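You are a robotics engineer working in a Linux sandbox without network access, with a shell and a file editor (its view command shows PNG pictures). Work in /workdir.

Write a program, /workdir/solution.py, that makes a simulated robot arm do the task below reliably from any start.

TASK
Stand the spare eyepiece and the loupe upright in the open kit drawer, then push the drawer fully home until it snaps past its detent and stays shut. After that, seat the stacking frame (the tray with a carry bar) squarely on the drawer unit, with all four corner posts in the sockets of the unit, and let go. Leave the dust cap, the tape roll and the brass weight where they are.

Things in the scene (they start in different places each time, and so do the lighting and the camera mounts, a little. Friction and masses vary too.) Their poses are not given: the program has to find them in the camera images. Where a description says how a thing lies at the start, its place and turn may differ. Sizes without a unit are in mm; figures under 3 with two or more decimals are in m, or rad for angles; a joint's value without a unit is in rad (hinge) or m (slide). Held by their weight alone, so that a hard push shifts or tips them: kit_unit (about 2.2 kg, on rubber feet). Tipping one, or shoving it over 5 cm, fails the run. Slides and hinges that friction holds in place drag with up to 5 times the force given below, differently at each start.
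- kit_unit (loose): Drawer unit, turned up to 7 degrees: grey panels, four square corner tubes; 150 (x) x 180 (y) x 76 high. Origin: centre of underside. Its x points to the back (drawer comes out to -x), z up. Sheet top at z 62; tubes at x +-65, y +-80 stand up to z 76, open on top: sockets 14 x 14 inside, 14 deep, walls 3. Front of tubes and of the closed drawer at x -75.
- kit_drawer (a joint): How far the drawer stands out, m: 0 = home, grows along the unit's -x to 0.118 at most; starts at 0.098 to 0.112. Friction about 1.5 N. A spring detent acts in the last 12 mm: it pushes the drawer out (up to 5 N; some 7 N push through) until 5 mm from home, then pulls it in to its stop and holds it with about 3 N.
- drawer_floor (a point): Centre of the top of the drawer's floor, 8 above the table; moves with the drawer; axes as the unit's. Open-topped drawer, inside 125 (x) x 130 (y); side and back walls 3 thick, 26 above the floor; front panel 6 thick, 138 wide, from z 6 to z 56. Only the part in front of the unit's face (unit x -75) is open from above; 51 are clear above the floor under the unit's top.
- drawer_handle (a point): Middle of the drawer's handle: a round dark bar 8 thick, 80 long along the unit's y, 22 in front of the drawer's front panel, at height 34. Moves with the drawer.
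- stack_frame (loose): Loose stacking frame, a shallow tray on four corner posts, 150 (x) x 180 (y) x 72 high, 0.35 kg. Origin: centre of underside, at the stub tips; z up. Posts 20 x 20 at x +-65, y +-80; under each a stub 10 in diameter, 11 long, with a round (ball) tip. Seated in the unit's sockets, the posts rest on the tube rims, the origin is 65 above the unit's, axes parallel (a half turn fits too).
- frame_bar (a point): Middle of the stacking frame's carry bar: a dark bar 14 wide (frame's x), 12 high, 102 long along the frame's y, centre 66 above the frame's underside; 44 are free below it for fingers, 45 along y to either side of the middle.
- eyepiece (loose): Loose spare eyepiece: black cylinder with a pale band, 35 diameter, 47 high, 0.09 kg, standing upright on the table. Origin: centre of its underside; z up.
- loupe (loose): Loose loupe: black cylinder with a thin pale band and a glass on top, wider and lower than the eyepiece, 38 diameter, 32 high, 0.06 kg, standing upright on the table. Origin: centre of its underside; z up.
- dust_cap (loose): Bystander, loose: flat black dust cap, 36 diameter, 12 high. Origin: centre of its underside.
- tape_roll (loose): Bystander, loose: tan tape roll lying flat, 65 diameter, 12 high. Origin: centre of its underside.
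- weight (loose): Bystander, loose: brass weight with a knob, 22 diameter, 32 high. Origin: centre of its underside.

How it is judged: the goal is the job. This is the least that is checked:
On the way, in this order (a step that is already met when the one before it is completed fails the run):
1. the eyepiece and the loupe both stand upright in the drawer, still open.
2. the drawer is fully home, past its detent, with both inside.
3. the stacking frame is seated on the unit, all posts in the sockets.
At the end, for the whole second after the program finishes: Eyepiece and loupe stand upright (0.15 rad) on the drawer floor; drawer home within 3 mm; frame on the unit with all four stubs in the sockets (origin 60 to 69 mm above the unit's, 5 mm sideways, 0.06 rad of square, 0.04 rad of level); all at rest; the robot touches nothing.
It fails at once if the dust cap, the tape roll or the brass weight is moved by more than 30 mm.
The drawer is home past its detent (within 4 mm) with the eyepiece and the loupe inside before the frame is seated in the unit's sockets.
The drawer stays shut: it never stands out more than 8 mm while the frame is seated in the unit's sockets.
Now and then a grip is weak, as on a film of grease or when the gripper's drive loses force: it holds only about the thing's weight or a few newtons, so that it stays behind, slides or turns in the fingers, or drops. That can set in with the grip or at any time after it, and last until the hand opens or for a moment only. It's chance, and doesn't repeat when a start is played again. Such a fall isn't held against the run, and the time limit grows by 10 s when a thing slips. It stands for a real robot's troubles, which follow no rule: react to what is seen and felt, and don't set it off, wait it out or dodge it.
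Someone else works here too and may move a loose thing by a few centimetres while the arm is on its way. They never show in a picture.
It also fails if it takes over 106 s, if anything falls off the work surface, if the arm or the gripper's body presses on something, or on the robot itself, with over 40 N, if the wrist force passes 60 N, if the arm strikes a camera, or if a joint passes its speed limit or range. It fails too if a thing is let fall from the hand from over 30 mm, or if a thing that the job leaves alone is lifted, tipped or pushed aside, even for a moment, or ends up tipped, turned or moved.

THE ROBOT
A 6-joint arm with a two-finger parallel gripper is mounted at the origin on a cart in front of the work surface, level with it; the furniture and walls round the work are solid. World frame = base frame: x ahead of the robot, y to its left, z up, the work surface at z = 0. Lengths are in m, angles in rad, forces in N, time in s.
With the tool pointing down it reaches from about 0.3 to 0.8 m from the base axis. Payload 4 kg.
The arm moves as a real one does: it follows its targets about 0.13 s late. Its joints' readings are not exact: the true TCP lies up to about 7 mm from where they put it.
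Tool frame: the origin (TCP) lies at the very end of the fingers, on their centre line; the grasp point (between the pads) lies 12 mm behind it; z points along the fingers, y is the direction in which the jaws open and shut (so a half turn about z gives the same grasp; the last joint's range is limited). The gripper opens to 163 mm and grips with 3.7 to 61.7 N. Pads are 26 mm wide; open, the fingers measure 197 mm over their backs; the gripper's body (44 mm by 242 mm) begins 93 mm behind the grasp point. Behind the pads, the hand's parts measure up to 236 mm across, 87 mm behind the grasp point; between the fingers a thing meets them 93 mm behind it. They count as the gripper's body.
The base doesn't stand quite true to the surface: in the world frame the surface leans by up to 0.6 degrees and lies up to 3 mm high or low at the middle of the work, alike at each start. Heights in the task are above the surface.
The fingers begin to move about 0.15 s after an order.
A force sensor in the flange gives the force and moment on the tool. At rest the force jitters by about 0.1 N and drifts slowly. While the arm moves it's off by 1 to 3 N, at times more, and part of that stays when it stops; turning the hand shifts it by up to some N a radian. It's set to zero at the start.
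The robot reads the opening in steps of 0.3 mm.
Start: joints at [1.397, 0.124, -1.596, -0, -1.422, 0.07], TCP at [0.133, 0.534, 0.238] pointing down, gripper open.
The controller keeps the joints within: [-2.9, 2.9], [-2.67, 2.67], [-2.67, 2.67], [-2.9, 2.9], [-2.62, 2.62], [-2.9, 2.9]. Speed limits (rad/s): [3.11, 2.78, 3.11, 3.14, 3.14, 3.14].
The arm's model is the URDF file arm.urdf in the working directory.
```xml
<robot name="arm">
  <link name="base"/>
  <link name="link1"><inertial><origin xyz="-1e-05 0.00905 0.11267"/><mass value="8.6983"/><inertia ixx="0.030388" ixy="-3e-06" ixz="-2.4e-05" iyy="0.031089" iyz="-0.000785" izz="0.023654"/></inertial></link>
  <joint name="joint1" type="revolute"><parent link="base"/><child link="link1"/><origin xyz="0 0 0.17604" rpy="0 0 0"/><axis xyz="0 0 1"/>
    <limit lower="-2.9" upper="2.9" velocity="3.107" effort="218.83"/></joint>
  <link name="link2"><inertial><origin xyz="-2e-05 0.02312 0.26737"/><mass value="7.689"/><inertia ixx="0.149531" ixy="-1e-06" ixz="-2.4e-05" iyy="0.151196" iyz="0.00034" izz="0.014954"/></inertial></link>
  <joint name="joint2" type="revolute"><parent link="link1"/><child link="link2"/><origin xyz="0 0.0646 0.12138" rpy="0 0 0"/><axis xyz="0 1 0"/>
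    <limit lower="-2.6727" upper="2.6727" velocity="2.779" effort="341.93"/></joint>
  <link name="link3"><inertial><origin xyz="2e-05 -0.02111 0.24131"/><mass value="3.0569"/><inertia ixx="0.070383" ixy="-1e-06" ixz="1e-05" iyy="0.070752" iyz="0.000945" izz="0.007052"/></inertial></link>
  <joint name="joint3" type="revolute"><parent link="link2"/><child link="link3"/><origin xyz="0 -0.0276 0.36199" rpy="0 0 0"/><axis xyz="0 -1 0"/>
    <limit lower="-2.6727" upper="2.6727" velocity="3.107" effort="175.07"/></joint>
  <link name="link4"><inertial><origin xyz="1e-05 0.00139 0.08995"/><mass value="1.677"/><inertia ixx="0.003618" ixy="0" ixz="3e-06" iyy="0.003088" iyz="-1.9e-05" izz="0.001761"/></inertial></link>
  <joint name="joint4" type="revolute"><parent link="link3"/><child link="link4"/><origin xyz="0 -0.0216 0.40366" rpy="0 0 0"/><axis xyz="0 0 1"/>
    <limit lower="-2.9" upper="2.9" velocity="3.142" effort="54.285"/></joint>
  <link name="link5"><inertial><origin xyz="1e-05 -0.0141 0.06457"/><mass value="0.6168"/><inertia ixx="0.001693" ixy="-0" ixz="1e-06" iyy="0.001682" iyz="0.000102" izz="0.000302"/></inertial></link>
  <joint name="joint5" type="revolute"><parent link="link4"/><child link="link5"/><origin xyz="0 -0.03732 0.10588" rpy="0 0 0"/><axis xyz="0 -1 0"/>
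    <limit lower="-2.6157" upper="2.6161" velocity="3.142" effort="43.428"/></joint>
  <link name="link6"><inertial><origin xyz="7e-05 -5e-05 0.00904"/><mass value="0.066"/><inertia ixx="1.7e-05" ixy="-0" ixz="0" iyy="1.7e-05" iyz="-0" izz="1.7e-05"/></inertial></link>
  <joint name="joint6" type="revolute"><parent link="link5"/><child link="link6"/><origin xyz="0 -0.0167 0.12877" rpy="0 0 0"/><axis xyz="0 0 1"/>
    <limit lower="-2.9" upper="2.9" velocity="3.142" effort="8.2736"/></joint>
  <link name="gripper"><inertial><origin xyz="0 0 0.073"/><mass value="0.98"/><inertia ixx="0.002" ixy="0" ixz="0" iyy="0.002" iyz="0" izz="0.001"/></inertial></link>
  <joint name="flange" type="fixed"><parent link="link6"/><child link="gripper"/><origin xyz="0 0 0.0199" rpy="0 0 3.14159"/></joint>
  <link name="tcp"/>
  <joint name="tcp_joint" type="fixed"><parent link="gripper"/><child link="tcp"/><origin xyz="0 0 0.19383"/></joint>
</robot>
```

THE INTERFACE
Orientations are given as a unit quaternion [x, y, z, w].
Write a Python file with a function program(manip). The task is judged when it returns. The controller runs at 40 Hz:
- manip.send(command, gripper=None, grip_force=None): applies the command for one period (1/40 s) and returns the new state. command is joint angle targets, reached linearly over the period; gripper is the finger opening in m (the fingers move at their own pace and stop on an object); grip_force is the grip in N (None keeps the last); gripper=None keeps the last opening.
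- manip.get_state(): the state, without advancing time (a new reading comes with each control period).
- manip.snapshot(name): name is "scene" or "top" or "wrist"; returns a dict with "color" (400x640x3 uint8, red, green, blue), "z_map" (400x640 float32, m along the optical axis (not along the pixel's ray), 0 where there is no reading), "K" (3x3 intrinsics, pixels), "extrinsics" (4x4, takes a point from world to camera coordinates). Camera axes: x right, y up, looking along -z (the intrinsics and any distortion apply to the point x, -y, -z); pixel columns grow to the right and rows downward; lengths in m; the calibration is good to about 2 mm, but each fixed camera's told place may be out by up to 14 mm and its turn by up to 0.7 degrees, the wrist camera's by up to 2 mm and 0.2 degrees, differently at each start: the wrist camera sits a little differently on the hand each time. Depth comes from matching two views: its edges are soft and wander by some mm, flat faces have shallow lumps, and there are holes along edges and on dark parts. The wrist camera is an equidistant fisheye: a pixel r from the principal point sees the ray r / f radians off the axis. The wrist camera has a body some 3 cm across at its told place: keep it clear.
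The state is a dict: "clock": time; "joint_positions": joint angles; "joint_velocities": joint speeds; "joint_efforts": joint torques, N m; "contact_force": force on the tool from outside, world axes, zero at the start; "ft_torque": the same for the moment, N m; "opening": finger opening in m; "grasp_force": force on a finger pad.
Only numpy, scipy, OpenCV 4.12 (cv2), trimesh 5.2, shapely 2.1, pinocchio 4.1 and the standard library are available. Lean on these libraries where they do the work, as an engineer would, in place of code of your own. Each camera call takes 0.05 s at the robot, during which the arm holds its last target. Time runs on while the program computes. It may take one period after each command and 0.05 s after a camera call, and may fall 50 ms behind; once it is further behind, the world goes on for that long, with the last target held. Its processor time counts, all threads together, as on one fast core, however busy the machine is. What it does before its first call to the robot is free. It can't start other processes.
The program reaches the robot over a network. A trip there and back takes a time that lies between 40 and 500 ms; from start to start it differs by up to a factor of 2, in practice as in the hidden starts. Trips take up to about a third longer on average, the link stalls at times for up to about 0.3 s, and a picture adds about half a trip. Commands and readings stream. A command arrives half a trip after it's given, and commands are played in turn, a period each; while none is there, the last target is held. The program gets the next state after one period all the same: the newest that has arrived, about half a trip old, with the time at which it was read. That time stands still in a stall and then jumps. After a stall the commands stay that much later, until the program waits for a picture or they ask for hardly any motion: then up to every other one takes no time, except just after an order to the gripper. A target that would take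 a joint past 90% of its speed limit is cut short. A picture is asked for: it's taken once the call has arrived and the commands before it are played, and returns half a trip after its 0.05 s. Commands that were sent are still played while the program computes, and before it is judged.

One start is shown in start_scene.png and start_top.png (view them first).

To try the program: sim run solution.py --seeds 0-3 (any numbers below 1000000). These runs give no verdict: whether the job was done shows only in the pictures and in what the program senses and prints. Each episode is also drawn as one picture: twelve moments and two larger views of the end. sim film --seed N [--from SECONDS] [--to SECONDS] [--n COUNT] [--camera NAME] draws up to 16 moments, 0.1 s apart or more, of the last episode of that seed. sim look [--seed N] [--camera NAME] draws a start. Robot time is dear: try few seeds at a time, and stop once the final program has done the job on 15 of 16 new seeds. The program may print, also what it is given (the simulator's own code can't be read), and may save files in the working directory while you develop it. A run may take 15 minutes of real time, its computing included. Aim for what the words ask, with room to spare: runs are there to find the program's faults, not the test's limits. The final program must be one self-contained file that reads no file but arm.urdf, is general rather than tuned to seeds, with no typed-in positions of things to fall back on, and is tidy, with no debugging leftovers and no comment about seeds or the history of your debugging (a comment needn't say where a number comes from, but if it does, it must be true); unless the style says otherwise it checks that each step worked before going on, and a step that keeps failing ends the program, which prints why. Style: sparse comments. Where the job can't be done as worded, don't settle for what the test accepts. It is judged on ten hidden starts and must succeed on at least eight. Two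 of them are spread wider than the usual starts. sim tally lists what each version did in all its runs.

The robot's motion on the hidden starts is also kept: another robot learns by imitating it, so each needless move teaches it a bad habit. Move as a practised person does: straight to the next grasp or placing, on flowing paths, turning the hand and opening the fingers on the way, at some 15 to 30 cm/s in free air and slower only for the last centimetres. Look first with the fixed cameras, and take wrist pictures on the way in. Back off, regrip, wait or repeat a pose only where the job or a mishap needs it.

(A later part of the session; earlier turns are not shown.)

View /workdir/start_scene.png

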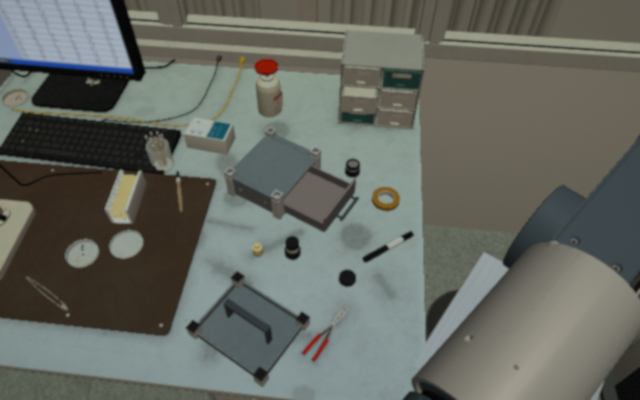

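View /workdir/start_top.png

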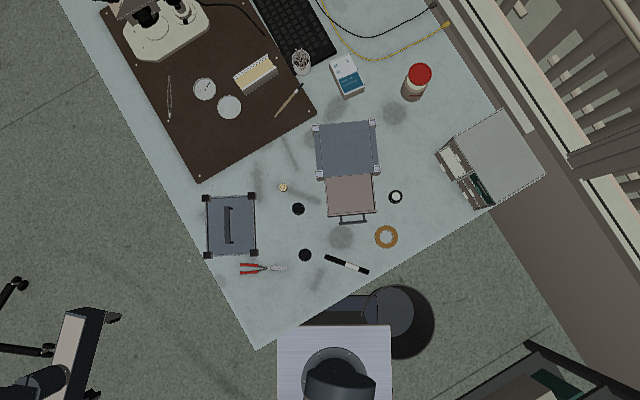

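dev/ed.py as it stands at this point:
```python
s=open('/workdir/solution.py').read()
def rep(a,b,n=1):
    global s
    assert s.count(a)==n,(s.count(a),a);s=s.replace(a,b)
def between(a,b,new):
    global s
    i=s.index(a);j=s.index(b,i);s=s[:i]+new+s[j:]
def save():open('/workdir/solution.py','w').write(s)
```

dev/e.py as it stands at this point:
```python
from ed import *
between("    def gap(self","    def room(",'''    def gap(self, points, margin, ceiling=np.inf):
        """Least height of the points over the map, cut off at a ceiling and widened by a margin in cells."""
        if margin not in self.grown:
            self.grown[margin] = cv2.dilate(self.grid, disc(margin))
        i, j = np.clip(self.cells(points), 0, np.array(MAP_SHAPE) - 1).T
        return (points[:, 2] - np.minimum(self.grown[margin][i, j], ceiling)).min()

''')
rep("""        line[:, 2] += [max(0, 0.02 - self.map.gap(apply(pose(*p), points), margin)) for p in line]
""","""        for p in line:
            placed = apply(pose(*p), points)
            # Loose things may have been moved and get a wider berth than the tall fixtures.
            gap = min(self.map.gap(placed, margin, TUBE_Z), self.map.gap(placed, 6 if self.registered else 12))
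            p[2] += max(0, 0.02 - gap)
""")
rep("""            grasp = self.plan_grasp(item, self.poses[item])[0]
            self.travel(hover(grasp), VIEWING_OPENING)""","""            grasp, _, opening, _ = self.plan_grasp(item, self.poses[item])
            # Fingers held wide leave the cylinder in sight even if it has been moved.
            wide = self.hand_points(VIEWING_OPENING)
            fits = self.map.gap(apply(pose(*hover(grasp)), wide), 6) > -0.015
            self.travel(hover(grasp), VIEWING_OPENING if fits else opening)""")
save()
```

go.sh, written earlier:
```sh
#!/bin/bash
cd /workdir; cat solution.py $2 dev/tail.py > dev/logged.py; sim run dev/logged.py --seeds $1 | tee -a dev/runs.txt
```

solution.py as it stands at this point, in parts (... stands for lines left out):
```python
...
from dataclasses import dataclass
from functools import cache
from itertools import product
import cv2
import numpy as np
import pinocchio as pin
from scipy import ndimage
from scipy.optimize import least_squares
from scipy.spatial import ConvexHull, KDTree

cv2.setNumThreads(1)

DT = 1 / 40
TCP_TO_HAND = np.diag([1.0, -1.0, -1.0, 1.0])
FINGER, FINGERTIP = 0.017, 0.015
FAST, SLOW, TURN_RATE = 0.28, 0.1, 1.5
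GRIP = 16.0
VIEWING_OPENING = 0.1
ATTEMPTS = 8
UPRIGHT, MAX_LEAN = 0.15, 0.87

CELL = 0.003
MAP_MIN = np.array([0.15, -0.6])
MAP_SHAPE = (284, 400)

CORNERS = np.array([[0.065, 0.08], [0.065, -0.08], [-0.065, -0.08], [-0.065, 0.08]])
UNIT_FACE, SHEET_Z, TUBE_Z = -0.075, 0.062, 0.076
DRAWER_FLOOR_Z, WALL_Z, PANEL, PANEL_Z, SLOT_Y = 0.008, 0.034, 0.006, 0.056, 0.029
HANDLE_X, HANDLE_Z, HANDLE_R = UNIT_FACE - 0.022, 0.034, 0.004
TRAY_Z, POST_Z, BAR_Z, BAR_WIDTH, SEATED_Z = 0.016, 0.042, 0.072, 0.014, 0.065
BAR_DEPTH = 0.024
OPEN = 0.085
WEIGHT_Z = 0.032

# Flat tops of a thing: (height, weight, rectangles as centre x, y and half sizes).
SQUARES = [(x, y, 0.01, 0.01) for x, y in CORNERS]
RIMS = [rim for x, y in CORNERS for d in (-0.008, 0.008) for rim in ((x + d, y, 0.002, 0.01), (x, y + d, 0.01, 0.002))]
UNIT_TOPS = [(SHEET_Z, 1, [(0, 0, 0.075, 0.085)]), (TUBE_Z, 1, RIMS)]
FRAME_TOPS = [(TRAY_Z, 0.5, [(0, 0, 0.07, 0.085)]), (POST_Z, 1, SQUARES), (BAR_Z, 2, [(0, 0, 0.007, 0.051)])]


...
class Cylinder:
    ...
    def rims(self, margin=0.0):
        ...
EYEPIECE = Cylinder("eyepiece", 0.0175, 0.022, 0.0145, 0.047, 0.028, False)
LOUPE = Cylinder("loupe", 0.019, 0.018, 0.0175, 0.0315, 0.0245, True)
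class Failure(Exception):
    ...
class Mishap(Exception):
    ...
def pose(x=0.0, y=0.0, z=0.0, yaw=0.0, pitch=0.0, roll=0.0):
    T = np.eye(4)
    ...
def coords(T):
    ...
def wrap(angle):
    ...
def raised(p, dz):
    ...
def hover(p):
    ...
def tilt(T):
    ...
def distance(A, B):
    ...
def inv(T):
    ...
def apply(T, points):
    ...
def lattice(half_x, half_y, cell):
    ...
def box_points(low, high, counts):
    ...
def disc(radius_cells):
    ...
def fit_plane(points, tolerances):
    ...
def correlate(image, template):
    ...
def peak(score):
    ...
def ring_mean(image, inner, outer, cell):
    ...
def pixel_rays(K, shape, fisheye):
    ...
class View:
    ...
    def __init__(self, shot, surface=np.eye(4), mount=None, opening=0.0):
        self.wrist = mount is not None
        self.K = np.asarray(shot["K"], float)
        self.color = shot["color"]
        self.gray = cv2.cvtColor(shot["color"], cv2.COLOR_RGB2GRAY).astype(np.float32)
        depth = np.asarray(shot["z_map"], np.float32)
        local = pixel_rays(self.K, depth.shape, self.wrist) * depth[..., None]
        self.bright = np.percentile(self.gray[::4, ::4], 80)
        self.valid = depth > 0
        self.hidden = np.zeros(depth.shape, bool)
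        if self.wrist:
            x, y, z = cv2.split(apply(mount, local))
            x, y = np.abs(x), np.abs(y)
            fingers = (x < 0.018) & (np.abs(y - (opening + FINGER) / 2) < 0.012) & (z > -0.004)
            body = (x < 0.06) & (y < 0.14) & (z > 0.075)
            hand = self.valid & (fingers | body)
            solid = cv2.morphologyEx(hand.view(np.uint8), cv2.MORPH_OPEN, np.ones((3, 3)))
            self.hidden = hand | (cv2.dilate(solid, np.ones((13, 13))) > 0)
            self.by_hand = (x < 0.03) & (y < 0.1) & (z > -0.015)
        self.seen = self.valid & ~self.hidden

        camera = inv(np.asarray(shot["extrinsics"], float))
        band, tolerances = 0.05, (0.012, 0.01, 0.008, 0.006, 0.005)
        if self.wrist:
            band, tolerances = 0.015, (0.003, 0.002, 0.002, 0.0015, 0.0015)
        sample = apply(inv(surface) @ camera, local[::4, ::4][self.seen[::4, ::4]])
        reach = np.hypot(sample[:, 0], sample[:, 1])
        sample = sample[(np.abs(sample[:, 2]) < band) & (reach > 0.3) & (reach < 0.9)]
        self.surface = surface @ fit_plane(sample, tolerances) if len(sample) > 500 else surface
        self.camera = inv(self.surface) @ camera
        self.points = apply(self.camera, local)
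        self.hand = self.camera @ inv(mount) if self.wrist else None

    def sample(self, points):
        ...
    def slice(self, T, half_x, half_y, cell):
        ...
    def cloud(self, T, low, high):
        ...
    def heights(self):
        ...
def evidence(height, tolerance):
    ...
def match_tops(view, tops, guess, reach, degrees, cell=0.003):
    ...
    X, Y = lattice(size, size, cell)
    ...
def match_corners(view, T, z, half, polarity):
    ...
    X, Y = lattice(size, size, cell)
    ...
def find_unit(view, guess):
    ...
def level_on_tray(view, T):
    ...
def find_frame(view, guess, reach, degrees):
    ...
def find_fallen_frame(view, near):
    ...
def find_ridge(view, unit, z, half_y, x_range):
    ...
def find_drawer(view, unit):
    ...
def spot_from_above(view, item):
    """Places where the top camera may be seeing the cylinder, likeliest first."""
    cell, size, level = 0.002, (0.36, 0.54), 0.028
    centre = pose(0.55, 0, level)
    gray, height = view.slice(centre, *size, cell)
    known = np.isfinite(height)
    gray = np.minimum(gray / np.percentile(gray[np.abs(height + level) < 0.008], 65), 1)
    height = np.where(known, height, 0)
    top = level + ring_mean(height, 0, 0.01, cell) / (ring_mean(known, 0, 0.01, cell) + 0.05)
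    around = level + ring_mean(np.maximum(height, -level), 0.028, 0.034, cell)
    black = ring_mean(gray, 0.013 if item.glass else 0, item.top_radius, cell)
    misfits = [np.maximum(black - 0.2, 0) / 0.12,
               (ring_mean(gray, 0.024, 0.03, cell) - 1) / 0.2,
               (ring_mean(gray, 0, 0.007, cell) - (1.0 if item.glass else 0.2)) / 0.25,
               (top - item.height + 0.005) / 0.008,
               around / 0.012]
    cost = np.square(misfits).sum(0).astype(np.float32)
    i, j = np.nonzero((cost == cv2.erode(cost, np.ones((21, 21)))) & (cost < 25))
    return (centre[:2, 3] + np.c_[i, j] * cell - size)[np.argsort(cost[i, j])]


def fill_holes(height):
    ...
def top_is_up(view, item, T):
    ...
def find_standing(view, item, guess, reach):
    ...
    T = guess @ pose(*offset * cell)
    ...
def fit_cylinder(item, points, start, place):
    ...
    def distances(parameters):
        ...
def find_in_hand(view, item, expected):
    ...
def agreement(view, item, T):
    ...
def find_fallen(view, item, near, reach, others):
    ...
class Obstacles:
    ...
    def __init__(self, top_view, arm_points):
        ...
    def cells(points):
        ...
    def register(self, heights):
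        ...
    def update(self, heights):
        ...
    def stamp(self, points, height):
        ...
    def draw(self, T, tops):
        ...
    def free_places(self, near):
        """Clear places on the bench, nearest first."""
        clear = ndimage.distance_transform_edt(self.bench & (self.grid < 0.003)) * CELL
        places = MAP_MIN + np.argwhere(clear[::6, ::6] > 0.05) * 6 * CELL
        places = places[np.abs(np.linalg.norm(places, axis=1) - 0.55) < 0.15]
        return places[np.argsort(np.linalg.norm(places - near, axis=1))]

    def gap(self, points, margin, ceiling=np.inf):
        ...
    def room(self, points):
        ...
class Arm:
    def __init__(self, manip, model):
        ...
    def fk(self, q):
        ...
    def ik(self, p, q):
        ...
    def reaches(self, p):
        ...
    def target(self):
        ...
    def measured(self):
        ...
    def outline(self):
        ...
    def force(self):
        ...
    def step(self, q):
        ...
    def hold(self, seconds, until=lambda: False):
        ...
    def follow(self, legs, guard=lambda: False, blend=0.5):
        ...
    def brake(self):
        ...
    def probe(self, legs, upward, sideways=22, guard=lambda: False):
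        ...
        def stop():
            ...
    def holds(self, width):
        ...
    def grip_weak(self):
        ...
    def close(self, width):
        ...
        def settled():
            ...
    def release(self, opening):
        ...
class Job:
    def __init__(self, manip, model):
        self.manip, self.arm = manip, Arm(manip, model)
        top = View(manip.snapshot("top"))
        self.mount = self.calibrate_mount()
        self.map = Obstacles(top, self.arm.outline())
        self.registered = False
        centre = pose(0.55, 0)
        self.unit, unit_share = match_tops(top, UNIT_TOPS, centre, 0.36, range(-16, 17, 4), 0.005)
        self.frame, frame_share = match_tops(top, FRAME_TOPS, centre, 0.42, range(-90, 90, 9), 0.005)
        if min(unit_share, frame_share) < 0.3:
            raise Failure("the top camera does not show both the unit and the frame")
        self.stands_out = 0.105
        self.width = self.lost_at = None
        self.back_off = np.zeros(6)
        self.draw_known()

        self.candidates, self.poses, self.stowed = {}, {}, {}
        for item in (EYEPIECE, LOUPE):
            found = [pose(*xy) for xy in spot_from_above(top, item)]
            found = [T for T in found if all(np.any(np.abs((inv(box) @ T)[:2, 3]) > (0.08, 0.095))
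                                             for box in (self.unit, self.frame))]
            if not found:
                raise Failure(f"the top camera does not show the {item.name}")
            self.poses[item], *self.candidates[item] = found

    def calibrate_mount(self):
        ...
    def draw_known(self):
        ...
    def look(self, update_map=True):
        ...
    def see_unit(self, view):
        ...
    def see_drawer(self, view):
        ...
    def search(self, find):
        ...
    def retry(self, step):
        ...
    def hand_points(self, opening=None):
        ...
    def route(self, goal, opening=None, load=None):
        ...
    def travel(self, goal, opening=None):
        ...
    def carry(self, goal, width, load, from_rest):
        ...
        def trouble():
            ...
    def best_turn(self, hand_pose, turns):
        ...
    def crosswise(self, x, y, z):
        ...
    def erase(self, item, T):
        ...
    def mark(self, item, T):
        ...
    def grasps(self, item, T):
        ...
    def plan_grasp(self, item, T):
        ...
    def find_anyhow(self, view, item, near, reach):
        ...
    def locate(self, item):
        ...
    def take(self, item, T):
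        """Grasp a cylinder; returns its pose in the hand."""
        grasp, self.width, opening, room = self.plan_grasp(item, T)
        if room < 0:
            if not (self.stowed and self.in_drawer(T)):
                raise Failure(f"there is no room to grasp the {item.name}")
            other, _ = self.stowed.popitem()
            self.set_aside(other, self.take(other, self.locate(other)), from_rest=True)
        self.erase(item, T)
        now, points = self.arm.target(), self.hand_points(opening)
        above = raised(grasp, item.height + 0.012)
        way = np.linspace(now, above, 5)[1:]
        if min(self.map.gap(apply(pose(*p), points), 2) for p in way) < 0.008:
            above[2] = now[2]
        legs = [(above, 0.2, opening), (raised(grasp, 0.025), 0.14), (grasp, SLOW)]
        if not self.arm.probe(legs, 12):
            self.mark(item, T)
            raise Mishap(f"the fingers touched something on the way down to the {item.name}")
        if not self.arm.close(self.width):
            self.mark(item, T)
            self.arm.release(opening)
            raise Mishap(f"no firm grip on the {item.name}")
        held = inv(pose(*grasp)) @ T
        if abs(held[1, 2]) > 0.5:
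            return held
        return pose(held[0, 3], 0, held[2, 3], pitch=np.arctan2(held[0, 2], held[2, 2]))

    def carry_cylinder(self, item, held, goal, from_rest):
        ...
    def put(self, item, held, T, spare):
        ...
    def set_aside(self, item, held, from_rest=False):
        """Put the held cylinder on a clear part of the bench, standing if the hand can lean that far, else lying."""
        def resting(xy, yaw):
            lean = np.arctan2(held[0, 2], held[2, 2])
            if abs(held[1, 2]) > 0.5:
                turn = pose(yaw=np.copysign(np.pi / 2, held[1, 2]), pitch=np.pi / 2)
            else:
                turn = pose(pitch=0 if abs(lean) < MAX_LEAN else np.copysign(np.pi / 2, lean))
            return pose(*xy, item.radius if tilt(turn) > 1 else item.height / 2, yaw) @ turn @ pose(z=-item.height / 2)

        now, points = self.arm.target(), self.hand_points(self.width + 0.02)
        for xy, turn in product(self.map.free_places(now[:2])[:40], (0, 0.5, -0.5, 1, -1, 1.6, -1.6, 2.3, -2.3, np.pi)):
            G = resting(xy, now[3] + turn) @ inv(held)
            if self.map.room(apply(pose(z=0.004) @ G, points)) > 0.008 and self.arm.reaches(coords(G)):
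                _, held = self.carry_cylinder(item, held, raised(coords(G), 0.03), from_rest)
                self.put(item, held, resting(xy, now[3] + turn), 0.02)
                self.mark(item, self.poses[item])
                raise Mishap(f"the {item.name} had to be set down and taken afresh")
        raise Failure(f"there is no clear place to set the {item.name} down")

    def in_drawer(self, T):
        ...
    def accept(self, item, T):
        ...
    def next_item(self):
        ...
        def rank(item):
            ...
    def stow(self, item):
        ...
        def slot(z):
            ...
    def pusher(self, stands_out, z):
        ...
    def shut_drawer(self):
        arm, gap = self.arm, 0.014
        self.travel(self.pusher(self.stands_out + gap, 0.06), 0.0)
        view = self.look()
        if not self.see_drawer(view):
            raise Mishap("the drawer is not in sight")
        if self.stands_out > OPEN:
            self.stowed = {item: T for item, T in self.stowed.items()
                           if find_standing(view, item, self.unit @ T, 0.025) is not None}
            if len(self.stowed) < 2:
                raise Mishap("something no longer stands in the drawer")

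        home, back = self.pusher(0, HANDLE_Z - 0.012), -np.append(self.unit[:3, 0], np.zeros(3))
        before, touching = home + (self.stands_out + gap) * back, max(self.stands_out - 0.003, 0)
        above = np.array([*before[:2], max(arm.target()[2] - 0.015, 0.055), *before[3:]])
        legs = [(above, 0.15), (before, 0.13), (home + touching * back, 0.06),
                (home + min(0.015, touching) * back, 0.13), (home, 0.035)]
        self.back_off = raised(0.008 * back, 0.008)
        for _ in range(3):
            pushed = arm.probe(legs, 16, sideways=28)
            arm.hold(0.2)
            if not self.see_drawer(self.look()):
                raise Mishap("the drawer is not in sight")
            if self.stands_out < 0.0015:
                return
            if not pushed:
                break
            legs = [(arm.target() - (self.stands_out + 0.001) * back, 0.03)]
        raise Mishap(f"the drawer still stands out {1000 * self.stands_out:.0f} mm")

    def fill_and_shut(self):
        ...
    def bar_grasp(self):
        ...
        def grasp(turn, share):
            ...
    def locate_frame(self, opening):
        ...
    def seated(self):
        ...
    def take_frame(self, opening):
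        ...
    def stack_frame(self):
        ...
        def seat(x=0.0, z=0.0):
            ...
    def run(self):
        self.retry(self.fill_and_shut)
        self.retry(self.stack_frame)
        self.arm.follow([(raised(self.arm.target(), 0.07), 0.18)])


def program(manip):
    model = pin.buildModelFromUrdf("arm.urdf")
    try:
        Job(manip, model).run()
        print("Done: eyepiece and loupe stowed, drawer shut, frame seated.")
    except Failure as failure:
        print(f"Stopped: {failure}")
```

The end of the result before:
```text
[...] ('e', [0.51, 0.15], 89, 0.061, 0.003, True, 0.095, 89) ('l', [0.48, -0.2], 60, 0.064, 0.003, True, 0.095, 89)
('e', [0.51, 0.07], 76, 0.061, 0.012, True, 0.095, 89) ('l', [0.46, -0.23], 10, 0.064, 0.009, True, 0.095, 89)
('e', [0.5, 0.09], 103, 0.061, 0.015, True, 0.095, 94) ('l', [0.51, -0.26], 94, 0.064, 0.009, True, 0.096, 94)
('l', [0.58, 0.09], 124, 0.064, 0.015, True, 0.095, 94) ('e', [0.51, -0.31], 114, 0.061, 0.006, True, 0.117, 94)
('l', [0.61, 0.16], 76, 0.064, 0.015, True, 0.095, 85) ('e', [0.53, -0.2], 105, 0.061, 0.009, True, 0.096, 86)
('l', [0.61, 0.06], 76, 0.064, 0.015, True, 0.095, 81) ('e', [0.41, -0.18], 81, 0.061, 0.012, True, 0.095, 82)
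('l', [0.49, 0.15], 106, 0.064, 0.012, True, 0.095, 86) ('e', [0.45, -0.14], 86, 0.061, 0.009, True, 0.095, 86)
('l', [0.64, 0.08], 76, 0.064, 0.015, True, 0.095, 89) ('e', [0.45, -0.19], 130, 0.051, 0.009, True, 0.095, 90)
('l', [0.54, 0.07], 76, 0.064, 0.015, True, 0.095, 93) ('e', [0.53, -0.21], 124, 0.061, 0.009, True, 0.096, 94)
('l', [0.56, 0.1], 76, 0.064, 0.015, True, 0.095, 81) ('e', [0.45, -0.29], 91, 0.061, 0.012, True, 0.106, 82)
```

```bash
cd /workdir; cat > dev/e.py <<'E'
from ed import *
between("DT = 1 / 40","# Flat tops",'''DT = 1 / 40
TCP_TO_HAND = np.diag([1.0, -1.0, -1.0, 1.0])
FINGER, FINGERTIP = 0.017, 0.015  # thickness over the pad, and near the tip
FAST, SLOW, TURN_RATE = 0.28, 0.1, 1.5
GRIP = 16.0
VIEWING_OPENING = 0.1
UPRIGHT, MAX_LEAN = 0.15, 0.87
ATTEMPTS = 8

# The arm works in a ring round its base; searches and the height map cover that ring's front.
MID_REACH = 0.55
CELL, MAP_MIN, MAP_SHAPE = 0.003, np.array([0.15, -0.6]), (284, 400)

CORNERS = np.array([[0.065, 0.08], [0.065, -0.08], [-0.065, -0.08], [-0.065, 0.08]])
UNIT_FACE, SHEET_Z, TUBE_Z = -0.075, 0.062, 0.076
DRAWER_FLOOR_Z, WALL_Z, PANEL, PANEL_Z = 0.008, 0.034, 0.006, 0.056
OPEN, SLOT_Y = 0.085, 0.029
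HANDLE_X, HANDLE_Z, HANDLE_R = UNIT_FACE - 0.022, 0.034, 0.004
TRAY_Z, POST_Z, SEATED_Z = 0.016, 0.042, 0.065
BAR_Z, BAR_WIDTH, BAR_DEPTH = 0.072, 0.014, 0.024
WEIGHT_Z = 0.032

''')
rep("pose(0.55, 0, level)","pose(MID_REACH, 0, level)")
rep("pose(0.55, 0)","pose(MID_REACH, 0)")
rep("axis=1) - 0.55)","axis=1) - MID_REACH)")
rep("        self.color = shot[\"color\"]\n        self.gray = cv2.cvtColor(shot[\"color\"],","        self.color = shot[\"color\"]\n        self.gray = cv2.cvtColor(self.color,")
rep('''        self.arm.follow([(raised(self.arm.target(), 0.07), 0.18)])
''','''        self.arm.follow([(raised(self.arm.target(), 0.07), 0.18)])
        x, y, z = 1000 * (inv(self.unit) @ self.frame)[:3, 3]
        print(f"Done: eyepiece and loupe stowed, drawer {1000 * self.stands_out:.1f} mm from home, "
              f"frame seated {z:.1f} mm up and {np.hypot(x, y):.1f} mm off centre.")
''')
rep('''        print("Done: eyepiece and loupe stowed, drawer shut, frame seated.")
''','')
rep("""        self.stands_out = 0.105
""","""        self.stands_out = 0.105  # middle of its starting range, until the wrist camera measures it
""")
rep('''        """Grasp a cylinder; returns its pose in the hand."""''','''        """Grasp a cylinder; returns its pose in the hand. If it is hemmed in in the drawer, the other comes out first."""''')
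rep('''standing if the hand can lean that far, else lying."""''','''standing if the hand can lean that far,
        else lying. This always ends the attempt."""''')
save()
E
python3 dev/e.py; python3 -m pyflakes solution.py 2>&1 | head; awk 'length>130' solution.py; wc -l solution.py; sed -n '1,/^class Job/p' solution.py | sed -n '60,620p' | grep -n -e DBG -e seed; (cat dev/drop.py; echo '_DROPS={3:0.255}' ) > dev/h3.py; dev/go.sh 11 dev/h3.py;  python3 dev/rep.py $(grep LOG dev/runs.txt | tail -1 | awk '{print $2}') | tail -9
```

```text
1253 solution.py
453:            seed = high[KDTree(high).query_ball_point(high, 0.018, return_length=True).argmax()]
454:            lump = np.linalg.norm(dark - seed, axis=1) < 0.034
seed 11: ran (40.45 s, 1.09 s of it while the program computed)
  peaks (forces smoothed over 0.04 s; joint_speed as a share of its limit): {'wrist_N': 8.31, 'joint_speed': 0.55}
  printed:
    injected drop at 27.6833 [ 0.577 -0.057  0.148]
    28.6 s: the frame slipped out of the fingers
    Done: eyepiece and loupe stowed, drawer 1.5 mm from home, frame seated 65.7 mm up and 0.1 mm off centre.
    LOG c4008e7
seed 11 drawn, picture: /workdir/pics/film_45_11.png
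1 run
11 28.3 find_frame  None
12 29.7 find_frame  None
12 29.7 find_frame  [ 0.5782 -0.1426  0.0369 -0.1202 -0.5712 -0.0006]
12 29.7 find_fallen_frame  [ 0.5782 -0.1426  0.0369 -0.1202 -0.5712 -0.0006]
13 31.5 find_frame  [ 0.5778 -0.1414  0.0359 -0.1219 -0.5697  0.0008]
14 35.2 find_frame  [ 0.6313 -0.1467  0.1355 -0.1209 -0.108   0.0011]
14 35.2 find_unit  [ 0.6943 -0.1557  0.     -0.1198  0.      0.    ]
15 38.1 find_frame  [ 0.6943 -0.1557  0.0657 -0.12    0.0007 -0.0015]
path dev when z<.05: max 4.6; overall 8.9
```

```bash
cd /workdir; cat > dev/e.py <<'E'
from ed import *
rep("0.017, 0.015  #","0.017, 0.016  #")
rep("OPEN, SLOT_Y = 0.085, 0.029","OPEN, SLOT_Y, PRESS = 0.085, 0.029, 0.0015")
rep("(home, 0.035)]","(home - PRESS * back, 0.035)]")
rep("seed = high","densest = high");rep("dark - seed,","dark - densest,")
save()
E
python3 dev/e.py; grep -E '^\s*(def|class) ' solution.py | awk '{print $2}' | cut -d'(' -f1 | sort | uniq -d; python3 - <<'E'
import re
s=open('/workdir/solution.py').read()
for n in set(re.findall(r'def (\w+)',s)+re.findall(r'\b[A-Z][A-Z_]{3,}\b',s)):
    if len(re.findall(r'\b'+n+r'\b',s))<2:print('once',n)
E
sed -n '1,/^class Job/p' solution.py | sed -n '175,660p'
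```

```text
__init__
once program
once MORPH_GRADIENT
once MORPH_OPEN
once TM_CCORR
once MORPH_ELLIPSE
once INTER_LINEAR
once TM_SQDIFF
once MORPH_CLOSE
        stretch = np.tan(np.minimum(r, 1.5)) / r
        x, y = x * stretch, y * stretch
    return cv2.merge([x, -y, np.full(shape, -1, np.float32)])


class View:
    """One picture, levelled on the work surface that it shows. A wrist picture comes with its mount."""

    def __init__(self, shot, surface=np.eye(4), mount=None, opening=0.0):
        self.wrist = mount is not None
        self.K = np.asarray(shot["K"], float)
        self.color = shot["color"]
        self.gray = cv2.cvtColor(self.color, cv2.COLOR_RGB2GRAY).astype(np.float32)
        depth = np.asarray(shot["z_map"], np.float32)
        local = pixel_rays(self.K, depth.shape, self.wrist) * depth[..., None]
        self.bright = np.percentile(self.gray[::4, ::4], 80)
        self.valid = depth > 0
        self.hidden = np.zeros(depth.shape, bool)
        if self.wrist:
            x, y, z = cv2.split(apply(mount, local))
            x, y = np.abs(x), np.abs(y)
            fingers = (x < 0.018) & (np.abs(y - (opening + FINGER) / 2) < 0.012) & (z > -0.004)
            body = (x < 0.06) & (y < 0.14) & (z > 0.075)
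            hand = self.valid & (fingers | body)
            solid = cv2.morphologyEx(hand.view(np.uint8), cv2.MORPH_OPEN, np.ones((3, 3)))
            self.hidden = hand | (cv2.dilate(solid, np.ones((13, 13))) > 0)
            self.by_hand = (x < 0.03) & (y < 0.1) & (z > -0.015)
        self.seen = self.valid & ~self.hidden

        camera = inv(np.asarray(shot["extrinsics"], float))
        band, tolerances = 0.05, (0.012, 0.01, 0.008, 0.006, 0.005)
        if self.wrist:
            band, tolerances = 0.015, (0.003, 0.002, 0.002, 0.0015, 0.0015)
        sample = apply(inv(surface) @ camera, local[::4, ::4][self.seen[::4, ::4]])
        reach = np.hypot(sample[:, 0], sample[:, 1])
        sample = sample[(np.abs(sample[:, 2]) < band) & (reach > 0.3) & (reach < 0.9)]
        self.surface = surface @ fit_plane(sample, tolerances) if len(sample) > 500 else surface
        self.camera = inv(self.surface) @ camera
        self.points = apply(self.camera, local)
        self.hand = self.camera @ inv(mount) if self.wrist else None

    def sample(self, points):
        """What is seen in the direction of each point of a grid: its brightness, the surface point,
        and masks of where there is no depth and where the hand or the picture's edge is in the way."""
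        x, y, z = cv2.split(apply(inv(self.camera), points.astype(np.float32)))
        r = cv2.magnitude(x, y) + 1e-9
        scale = np.arctan2(r, -z) / r if self.wrist else -1 / z
        u = (self.K[0, 2] + self.K[0, 0] * x * scale).astype(np.float32)
        v = (self.K[1, 2] - self.K[1, 1] * y * scale).astype(np.float32)
        return (cv2.remap(self.gray, u, v, cv2.INTER_LINEAR), cv2.remap(self.points, u, v, cv2.INTER_NEAREST),
                cv2.remap(self.valid.view(np.uint8), u, v, cv2.INTER_NEAREST) == 0,
                cv2.remap(self.hidden.view(np.uint8), u, v, cv2.INTER_NEAREST, borderValue=1) > 0)

    def slice(self, T, half_x, half_y, cell):
        """Look through a rectangle in the xy plane of T: brightness, and the height above that plane
        of what is seen there (NaN without a reading, infinite where hidden)."""
        X, Y = lattice(half_x, half_y, cell)
        gray, points, holes, hidden = self.sample(apply(T, np.dstack([X, Y, 0 * X])))
        height = apply(inv(T), points)[..., 2]
        height[holes], height[hidden] = np.nan, np.inf
        return gray, height

    def cloud(self, T, low, high):
        """The points that lie in a box in the frame T, in that frame."""
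        points = apply(inv(T), self.points)
        inside = cv2.inRange(points, np.array(low, float), np.array(high, float)) > 0
        return points[inside & self.seen].astype(float)

    def heights(self):
        """Height map, NaN where nothing was seen."""
        keep = self.seen.copy()
        if self.wrist:
            z = np.ascontiguousarray(self.points[..., 2])
            z = np.where(self.valid, z, cv2.medianBlur(z, 5))
            keep &= (cv2.morphologyEx(z, cv2.MORPH_GRADIENT, np.ones((3, 3))) < 0.015) & (z < 0.22) & ~self.by_hand
            keep[1::2] = False
        points = self.points[keep]
        i, j = np.rint((points[:, :2] - MAP_MIN) / CELL).astype(int).T
        inside = (i >= 0) & (j >= 0) & (i < MAP_SHAPE[0]) & (j < MAP_SHAPE[1])
        grid = np.full(MAP_SHAPE[0] * MAP_SHAPE[1], -9, np.float32)
        np.maximum.at(grid, i[inside] * MAP_SHAPE[1] + j[inside], points[inside, 2])
        grid = grid.reshape(MAP_SHAPE)
        grid = np.where(grid > -9, grid, cv2.morphologyEx(grid, cv2.MORPH_CLOSE, np.ones((3, 3))))
        return np.where(grid > -9, grid, np.nan)


def evidence(height, tolerance):
    """+1 where a slice lies on a surface, -1 where it is empty, 0 where that is not known."""
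    return (np.abs(height) <= tolerance).astype(np.float32) - (height < -tolerance)


def match_tops(view, tops, guess, reach, degrees, cell=0.003):
    """Best fit of a thing's flat tops, shifted and turned from the guess: its pose and the share that agrees."""
    tolerance, rim, size = (0.004 if view.wrist else 0.008), 0.009, 0.129
    X, Y = lattice(size, size, cell)
    layers, templates = [], []
    for z, weight, rects in tops:
        layers.append(evidence(view.slice(guess @ pose(z=z), size + reach, size + reach, cell)[1], tolerance))
        gap = np.min([np.maximum(np.abs(X - x) - a, np.abs(Y - y) - b) for x, y, a, b in rects], axis=0)
        templates.append(weight * np.clip(-2 * gap / cell, -1, 1) * (gap < rim))
    layers, templates = np.dstack(layers), np.dstack(templates)
    area = np.abs(templates).sum()
    if view.wrist:
        # Much of the thing is hidden: what disagrees counts three times as much as what agrees.
        layers, templates = np.dstack([2 * layers, -np.abs(layers)]), np.dstack([templates, np.abs(templates)])
    middle = ((X.shape[0] - 1) / 2,) * 2
    fits = []
    for angle in degrees:
        turned = cv2.warpAffine(templates, cv2.getRotationMatrix2D(middle, float(angle), 1), X.shape)
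        fits.append((*peak(correlate(layers, turned)), angle))
    offset, score, angle = max(fits, key=lambda fit: fit[1])
    return guess @ pose(*offset * cell, yaw=np.radians(angle)), score / area


def match_corners(view, T, z, half, polarity):
    """Refine a pose on the outlines of four bright rims (+1) or dark squares (-1) at height z.
    Returns the pose and the number of squares that it rests on."""
    cell, size, reach = 0.0004, 0.012, 0.008
    X, Y = lattice(size, size, cell)
    gap = (np.maximum(np.abs(X), np.abs(Y)) - half) / 0.0006
    outline = -polarity * gap * np.exp(-gap ** 2 / 2)
    if polarity > 0:
        inner = gap + 0.003 / 0.0006
        outline += 0.7 * inner * np.exp(-inner ** 2 / 2)
    outline /= np.where(outline > 0, outline[outline > 0].sum(), -outline[outline < 0].sum())
    squares = []
    for corner in CORNERS:
        gray, height = view.slice(T @ pose(*corner, z), size + reach, size + reach, cell)
        offset, contrast = peak(correlate(np.log(gray + 20), outline))
        i, j = np.rint(offset + reach / cell).astype(int)
        covered = height[i:i + X.shape[0], j:j + X.shape[1]] > 0.01
        if contrast > 0.08 and covered.mean() < 0.1 and np.abs(offset).max() * cell < reach - cell:
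            squares.append((complex(*corner), complex(*(corner + offset * cell)), contrast))
    while squares:
        model, found, contrasts = map(np.array, zip(*squares))
        yaw = np.angle(np.vdot(model - model.mean(), found - found.mean())) if len(squares) > 1 else 0.0
        shifts = found - model * np.exp(1j * yaw)
        misfit = np.abs(shifts - shifts.mean())
        if misfit.max() < 0.0018:
            return T @ pose(shifts.mean().real, shifts.mean().imag, yaw=yaw), len(squares)
        del squares[misfit.argmax() if len(squares) > 2 else contrasts.argmin()]
    return T, 0


def find_unit(view, guess):
    """The unit's pose, or None. One tube is enough to confirm it where it was; elsewhere it takes more."""
    T, corners = match_corners(view, guess, TUBE_Z, 0.01, +1)
    if corners >= 2 or (corners == 1 and distance(T, guess) < 0.003):
        if match_tops(view, UNIT_TOPS, T, 0, [0])[1] > 0.05:
            return T
    T, share = match_tops(view, UNIT_TOPS, guess, 0.066, range(-16, 17, 2))
    T, corners = match_corners(view, T, TUBE_Z, 0.01, +1)
    return T if corners >= 1 and share > (0.1 if corners >= 2 else 0.4) else None


def level_on_tray(view, T):
    """Correct a frame pose's height and tilt on the floor of the tray."""
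    points = view.cloud(T @ pose(z=TRAY_Z), (-0.055, -0.07, -0.03), (0.055, 0.07, 0.025))[::3]
    if len(points) < 300:
        return T
    return T @ pose(z=TRAY_Z) @ fit_plane(points, (0.01, 0.006, 0.004, 0.003, 0.002, 0.0015)) @ pose(z=-TRAY_Z)


def find_frame(view, guess, reach, degrees):
    """The frame's pose, or None."""
    T, share = match_tops(view, FRAME_TOPS, guess, reach, degrees)
    T, corners = match_corners(view, level_on_tray(view, T), POST_Z, 0.0092, -1)
    return T if share > 0.2 and corners >= 2 else None


def find_fallen_frame(view, near):
    """The frame's pose, at any turn and leaning, or None: each large plane near by is tried as its tray."""
    points = apply(pose(*near), view.cloud(pose(*near), (-0.25, -0.25, 0.011), (0.25, 0.25, 0.14)))[::15]
    rng = np.random.default_rng(0)
    for _ in range(5):
        if len(points) < 100:
            break
        a, b, c = points[rng.integers(len(points), size=(3, 600))]
        normals = np.cross(b - a, c - a)
        normals /= np.copysign(np.linalg.norm(normals, axis=1) + 1e-12, normals[:, 2])[:, None]
        inliers = (np.abs(points @ normals.T - (a * normals).sum(1)) < 0.002) & (normals[:, 2] > 0.7)
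        best = inliers.sum(0).argmax()
        if not inliers[:, best].any():
            break
        nx, ny, nz = normals[best]
        centre = np.median(points[inliers[:, best]], axis=0)
        centre[2] -= (centre - a[best]) @ normals[best] / nz
        tray = pose(*centre, pitch=np.arctan2(nx, nz), roll=-np.arcsin(ny))
        T = find_frame(view, tray @ pose(z=-TRAY_Z), 0.066, range(-90, 90, 4))
        if T is not None:
            return T
        points = points[~inliers[:, best]]
    return None


def find_ridge(view, unit, z, half_y, x_range):
    """Unit x of the crosswise strip whose top is at height z, or None."""
    x = view.cloud(unit, (x_range[0], -half_y, z - 0.004), (x_range[1], half_y, z + 0.004))[:, 0]
    counts, edges = np.histogram(x, np.arange(*x_range, 0.001))
    middle = edges[ndimage.gaussian_filter1d(counts.astype(float), 2).argmax()]
    x = x[np.abs(x - middle) < 0.006]
    return np.median(x) if len(x) > 80 else None


def find_drawer(view, unit):
    """How far the drawer stands out, or None: from the top of its front panel, or when nearly home from its handle."""
    panel = find_ridge(view, unit, PANEL_Z, 0.069, (UNIT_FACE - 0.125, UNIT_FACE - 0.006))
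    if panel is not None and panel < UNIT_FACE - 0.011:
        return UNIT_FACE + PANEL / 2 - panel
    handle = find_ridge(view, unit, HANDLE_Z + HANDLE_R, 0.04, (HANDLE_X - 0.02, HANDLE_X + 0.007))
    if handle is None:
        return None
    cell = 0.0004
    gray, height = view.slice(unit @ pose(handle + HANDLE_R, 0, HANDLE_Z), 0.004, 0.027, cell)
    clear = ~np.isinf(height).any(0)
    if clear.sum() >= 8:
        rear_edge, rise = peak(np.gradient(np.median(gray[:, clear], axis=1))[:, None])
        handle += rear_edge[0] * cell * (rise > 4)
    return HANDLE_X - handle


def spot_from_above(view, item):
    """Places where the top camera may be seeing the cylinder, likeliest first."""
    cell, size, level = 0.002, (0.36, 0.54), 0.028
    centre = pose(MID_REACH, 0, level)
    gray, height = view.slice(centre, *size, cell)
    known = np.isfinite(height)
    gray = np.minimum(gray / np.percentile(gray[np.abs(height + level) < 0.008], 65), 1)
    height = np.where(known, height, 0)
    top = level + ring_mean(height, 0, 0.01, cell) / (ring_mean(known, 0, 0.01, cell) + 0.05)
    around = level + ring_mean(np.maximum(height, -level), 0.028, 0.034, cell)
    black = ring_mean(gray, 0.013 if item.glass else 0, item.top_radius, cell)
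    misfits = [np.maximum(black - 0.2, 0) / 0.12,
               (ring_mean(gray, 0.024, 0.03, cell) - 1) / 0.2,
               (ring_mean(gray, 0, 0.007, cell) - (1.0 if item.glass else 0.2)) / 0.25,
               (top - item.height + 0.005) / 0.008,
               around / 0.012]
    cost = np.square(misfits).sum(0).astype(np.float32)
    i, j = np.nonzero((cost == cv2.erode(cost, np.ones((21, 21)))) & (cost < 25))
    return (centre[:2, 3] + np.c_[i, j] * cell - size)[np.argsort(cost[i, j])]


def fill_holes(height):
    nearest = ndimage.distance_transform_edt(np.isnan(height), return_distances=False, return_indices=True)
    return height[tuple(nearest)]


def top_is_up(view, item, T):
    """Whether the upper end of a cylinder standing at T is its top: the loupe's glass, the eyepiece's narrow end."""
    cell, size = 0.0005, 0.02
    gray, height = view.slice(T @ pose(z=item.height), size, size, cell)
    r = np.hypot(*lattice(size, size, cell))
    if item.glass:
        return np.median(gray[r < 0.006]) > 0.45 * view.bright
    area = np.sum((np.abs(fill_holes(height)) < 0.004) & (r < size)) * cell ** 2
    return np.sqrt(area / np.pi) < item.top_radius + 0.001


def find_standing(view, item, guess, reach):
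    """Pose of the cylinder standing upright in the plane of the guess and near it, or None."""
    cell, size = 0.001, item.top_radius + 0.005
    gray, height = view.slice(guess @ pose(z=item.height), reach + size, reach + size, cell)
    r = np.hypot(*lattice(size, size, cell))
    template = np.clip((item.top_radius - r) / cell, -1, 1) * (r < size)
    score = correlate(evidence(fill_holes(height), 0.004), template) / np.abs(template).sum()
    ring = (np.abs(r - item.top_radius + 0.003) < 0.001).astype(float)
    black = correlate(gray, ring / ring.sum()) < 0.6 * view.bright
    offset, share = peak(score * black)
    T = guess @ pose(*offset * cell)
    return T if share > 0.45 and top_is_up(view, item, T) else None


def fit_cylinder(item, points, start, place):
    """Fit the parameters of the pose place(parameters) to points on the cylinder: the pose and the share that fits."""
    points = points[::len(points) // 300 + 1]

    def distances(parameters):
        x, y, z = apply(inv(place(parameters)), points).T
        gaps = [np.array([np.hypot(x, y) - radius, np.abs(z - top / 2) - top / 2])
                for radius, top in ((item.radius, item.shoulder), (item.top_radius, item.height))]
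        return np.min([np.linalg.norm(np.maximum(g, 0), axis=0) + np.minimum(g.max(0), 0) for g in gaps], axis=0)

    fit = least_squares(distances, start, loss="cauchy", f_scale=0.001, x_scale="jac", max_nfev=20)
    return place(fit.x), np.mean(np.abs(fit.fun) < 0.0015)


def find_in_hand(view, item, expected):
    """Pose of the held cylinder in the hand frame, or None. Between the pads it can only slide and turn."""
    points = view.cloud(view.hand, (-0.04, -0.012, -0.025), (0.04, 0.012, 0.055))
    if len(points) < 60:
        return None
    middle = pose(z=item.height / 2)
    x, _, z = (expected @ middle)[:3, 3]
    lean = np.arctan2(expected[0, 2], expected[2, 2])
    for slide, turn in ((0, 0), (0.01, 0), (0.005, 0.6), (0.005, -0.6), (0.005, 1.4), (0.005, -1.4)):
        T, share = fit_cylinder(item, points, (x, z - slide, lean + turn),
                                lambda p: pose(p[0], 0, p[1], pitch=p[2]) @ inv(middle))
        if share > 0.65:
            return T
    return None


def agreement(view, item, T):
    """How well the picture bears out the cylinder's near side: in depth, in blackness and in its pale band."""
    levels = [item.band, item.height - item.band, *np.linspace(0.003, item.height - 0.003, 7)]
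    z, angle = np.meshgrid(levels, np.linspace(0, 2 * np.pi, 24, endpoint=False))
    outward, up = np.dstack([np.cos(angle), np.sin(angle), 0 * z]), np.array([0, 0, 1.0])
    radius = np.where(z < item.shoulder, item.radius, item.top_radius)[..., None]
    rims = np.hstack([outward[:, :2] * (item.radius - 0.002), outward[:, :2] * (item.top_radius - 0.002) + item.height * up])
    model = np.hstack([outward * radius + z[..., None] * up, rims])
    normals = np.hstack([outward, np.tile([-up, -up, up, up], (len(z), 1, 1))])
    sight = inv(T)[:3] @ view.camera[:, 3] - model
    facing = (sight * normals).sum(-1) > 0.3 * np.linalg.norm(sight, axis=-1)
    model = apply(T, model)
    gray, points, holes, hidden = view.sample(model)
    right = (holes | (np.linalg.norm(points - model, axis=-1) < 0.004)) & ~hidden
    right[:, 1:] &= gray[:, 1:] < 0.5 * view.bright
    side = facing[:, 0] & ~hidden[:, :2].any(1)
    band = np.median(gray[side, 0] - gray[side, 1]) / view.bright if side.any() else 0
    return right[facing].mean() + np.clip(band, -0.1, 0.1)


def find_fallen(view, item, near, reach, others):
    """The cylinder's pose, however it lies, or None. Dark lumps near by are fitted in turn."""
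    x, y, z = cv2.split(view.points)
    around = view.seen & (np.hypot(x - near[0], y - near[1]) < reach) & (z > 0.005) & (z < 0.115)
    for other in others:
        around &= np.hypot(x - other[0], y - other[1]) > 0.021
    middle = pose(z=-item.height / 2)
    turns = [pose(), pose(pitch=np.pi)] + [pose(yaw=yaw, pitch=np.pi / 2) for yaw in np.arange(8) * np.pi / 4]
    fits = []
    for darkness in (0.25, 0.45):
        dark = view.points[around & (view.gray < darkness * view.bright)].astype(float)
        for _ in range(5):
            high = dark[dark[:, 2] > 0.018][::5]
            if len(high) < 20 or any(score > 1.2 for score, _ in fits):
                break
            densest = high[KDTree(high).query_ball_point(high, 0.018, return_length=True).argmax()]
            lump = np.linalg.norm(dark - densest, axis=1) < 0.034
            centre = dark[lump].mean(0) - [0, 0, 0.012]
            for turn in turns:
                T, share = fit_cylinder(item, dark[lump], (*centre, 0, 0),
                                        lambda p: pose(*p[:3]) @ turn @ pose(pitch=p[3], roll=p[4]) @ middle)
                lowest = T[2, 3] + min(T[2, 2], 0) * item.height - item.radius * np.sin(tilt(T))
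                if lowest > -0.006:
                    fits.append((agreement(view, item, T) + 0.5 * share, T))
            dark = dark[~lump]
    score, T = max(fits, key=lambda fit: fit[0], default=(0, None))
    return T if score > 0.9 else None


class Obstacles:
    """Height map of the bench: begun from the top camera, corrected with wrist pictures."""

    def __init__(self, top_view, arm_points):
        grid = cv2.medianBlur(np.nan_to_num(top_view.heights()), 3)
        self.bench = grid > -0.02
        arm = np.zeros(MAP_SHAPE, np.uint8)
        cv2.polylines(arm, [self.cells(arm_points)[:, ::-1].astype(np.int32)], False, 1, round(0.3 / CELL))
        grid[(grid < 0.01) | ((arm > 0) & (grid > 0.09))] = 0
        # The top camera's depth all but misses the brass weight; its colour shows it.
        red, _, blue = cv2.split(cv2.blur(top_view.color, (2, 2)).astype(np.float32))
        points = top_view.points[top_view.valid & (red > 1.3 * blue) & (red > 0.8 * np.median(red))]
        i, j = np.clip(self.cells(points), 0, np.array(MAP_SHAPE) - 1).T
        grid[i, j] = np.maximum(grid[i, j], WEIGHT_Z)
        self.tall = np.where(grid > 0.095, grid, 0)
        self.grid = cv2.dilate(grid, disc(1))
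        self.grown = {}

    @staticmethod
    def cells(points):
        return np.rint((points[:, :2] - MAP_MIN) / CELL).astype(int)

    def register(self, heights):
        """Shift the map onto a wrist picture's; returns the shift."""
        n, known = 12, np.isfinite(heights)
        cost = cv2.matchTemplate(np.pad(np.minimum(self.grid, 0.07), n), np.clip(np.nan_to_num(heights), 0, 0.07),
                                 cv2.TM_SQDIFF, mask=known.astype(np.uint8))
        shift = -peak(-cost)[0]
        self.grid, self.tall = (ndimage.shift(g, np.rint(shift), order=0) for g in (self.grid, self.tall))
        return shift * CELL

    def update(self, heights):
        heights = np.where(heights < 0.003, 0, heights)
        self.grid = np.maximum(np.where(np.isnan(heights), self.grid, heights), self.tall)
        self.grown = {}

    def stamp(self, points, height):
        """Set the height of the ground that the points cover."""
        cv2.fillConvexPoly(self.grid, cv2.convexHull(self.cells(points)[:, ::-1].astype(np.int32)), float(height))
        self.grid = np.maximum(self.grid, self.tall)
        self.grown = {}

    def draw(self, T, tops):
        layer = np.zeros_like(self.grid)
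        for z, (x, y, a, b) in sorted(tops):
            outline = apply(T, np.array([x, y, 0]) + np.array([[a, b, 0], [a, -b, 0], [-a, -b, 0], [-a, b, 0]]))
            cv2.fillConvexPoly(layer, self.cells(outline)[:, ::-1].astype(np.int32), T[2, 3] + z)
        self.grid = np.maximum(self.grid, layer)
        self.grown = {}

    def free_places(self, near):
        """Clear places on the bench, nearest first."""
        clear = ndimage.distance_transform_edt(self.bench & (self.grid < 0.003)) * CELL
        places = MAP_MIN + np.argwhere(clear[::6, ::6] > 0.05) * 6 * CELL
        places = places[np.abs(np.linalg.norm(places, axis=1) - MID_REACH) < 0.15]
        return places[np.argsort(np.linalg.norm(places - near, axis=1))]

    def gap(self, points, margin, ceiling=np.inf):
        """Least height of the points over the map, cut off at a ceiling and widened by a margin in cells."""
        if margin not in self.grown:
            self.grown[margin] = cv2.dilate(self.grid, disc(margin))
        i, j = np.clip(self.cells(points), 0, np.array(MAP_SHAPE) - 1).T
        return (points[:, 2] - np.minimum(self.grown[margin][i, j], ceiling)).min()

    def room(self, points):
        """Sideways room round the points, up to 15 mm; negative if they collide."""
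        return next((m * CELL for m in range(5, -1, -1) if self.gap(points, m) > 0.003), -CELL)


# ---------------------------------------------------------------- motion

class Arm:
    def __init__(self, manip, model):
        self.manip, self.model, self.data = manip, model, model.createData()
        self.tcp = model.getFrameId("tcp")
        self.state = manip.get_state()
        self.q = np.array(self.state["joint_positions"], float)
        self.last_step = np.zeros(6)
        self.opening = self.state["opening"]
        self.surface = np.eye(4)

    def fk(self, q):
        pin.framesForwardKinematics(self.model, self.data, np.asarray(q, float))
        return self.data.oMf[self.tcp].homogeneous @ TCP_TO_HAND

    def ik(self, p, q):
        goal = pin.SE3(self.surface @ pose(*p) @ TCP_TO_HAND)
        for _ in range(30):
            error = pin.log6(pin.SE3(self.fk(q) @ TCP_TO_HAND).actInv(goal)).vector
            if np.abs(error).max() < 1e-5:
                return q if np.all(np.abs(q) < self.model.upperPositionLimit - 0.05) else None
            J = pin.computeFrameJacobian(self.model, self.data, q, self.tcp)
            step = np.linalg.solve(J.T @ J + 1e-6 * np.eye(6), J.T @ error)
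            q = q + step * min(1, 0.4 / np.abs(step).max())
        return None

    def reaches(self, p):
        """Whether the arm gets to p along a straight line."""
        q = self.q
        for between in np.linspace(self.target(), p, 6)[1:]:
            q = self.ik(between, q)
            if q is None:
                return False
        return abs(q[5]) < 2.7 and abs(q[4]) > 0.4

    def target(self):
        return coords(inv(self.surface) @ self.fk(self.q))

    def measured(self):
        return coords(inv(self.surface) @ self.fk(self.state["joint_positions"]))

    def outline(self):
        """Joint origins and TCP."""
        tcp = self.fk(self.q)[:3, 3]
        return np.array([joint.translation for joint in self.data.oMi] + [tcp])

    def force(self):
        return np.array(self.state["contact_force"])

    def step(self, q):
        self.q, self.last_step = q, q - self.q
        self.state = self.manip.send(q, gripper=self.opening, grip_force=GRIP)

    def hold(self, seconds, until=lambda: False):
        for _ in range(round(seconds / DT)):
            self.step(self.q)
            if until():
                return True
        return False

    def follow(self, legs, guard=lambda: False, blend=0.5):
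        """Run through legs (pose, speed[, opening]) with rounded corners. False if the guard stopped it."""
        knots, times = [self.target()], [0.0]
        for p, speed, *_ in legs:
            change = p - knots[-1]
```

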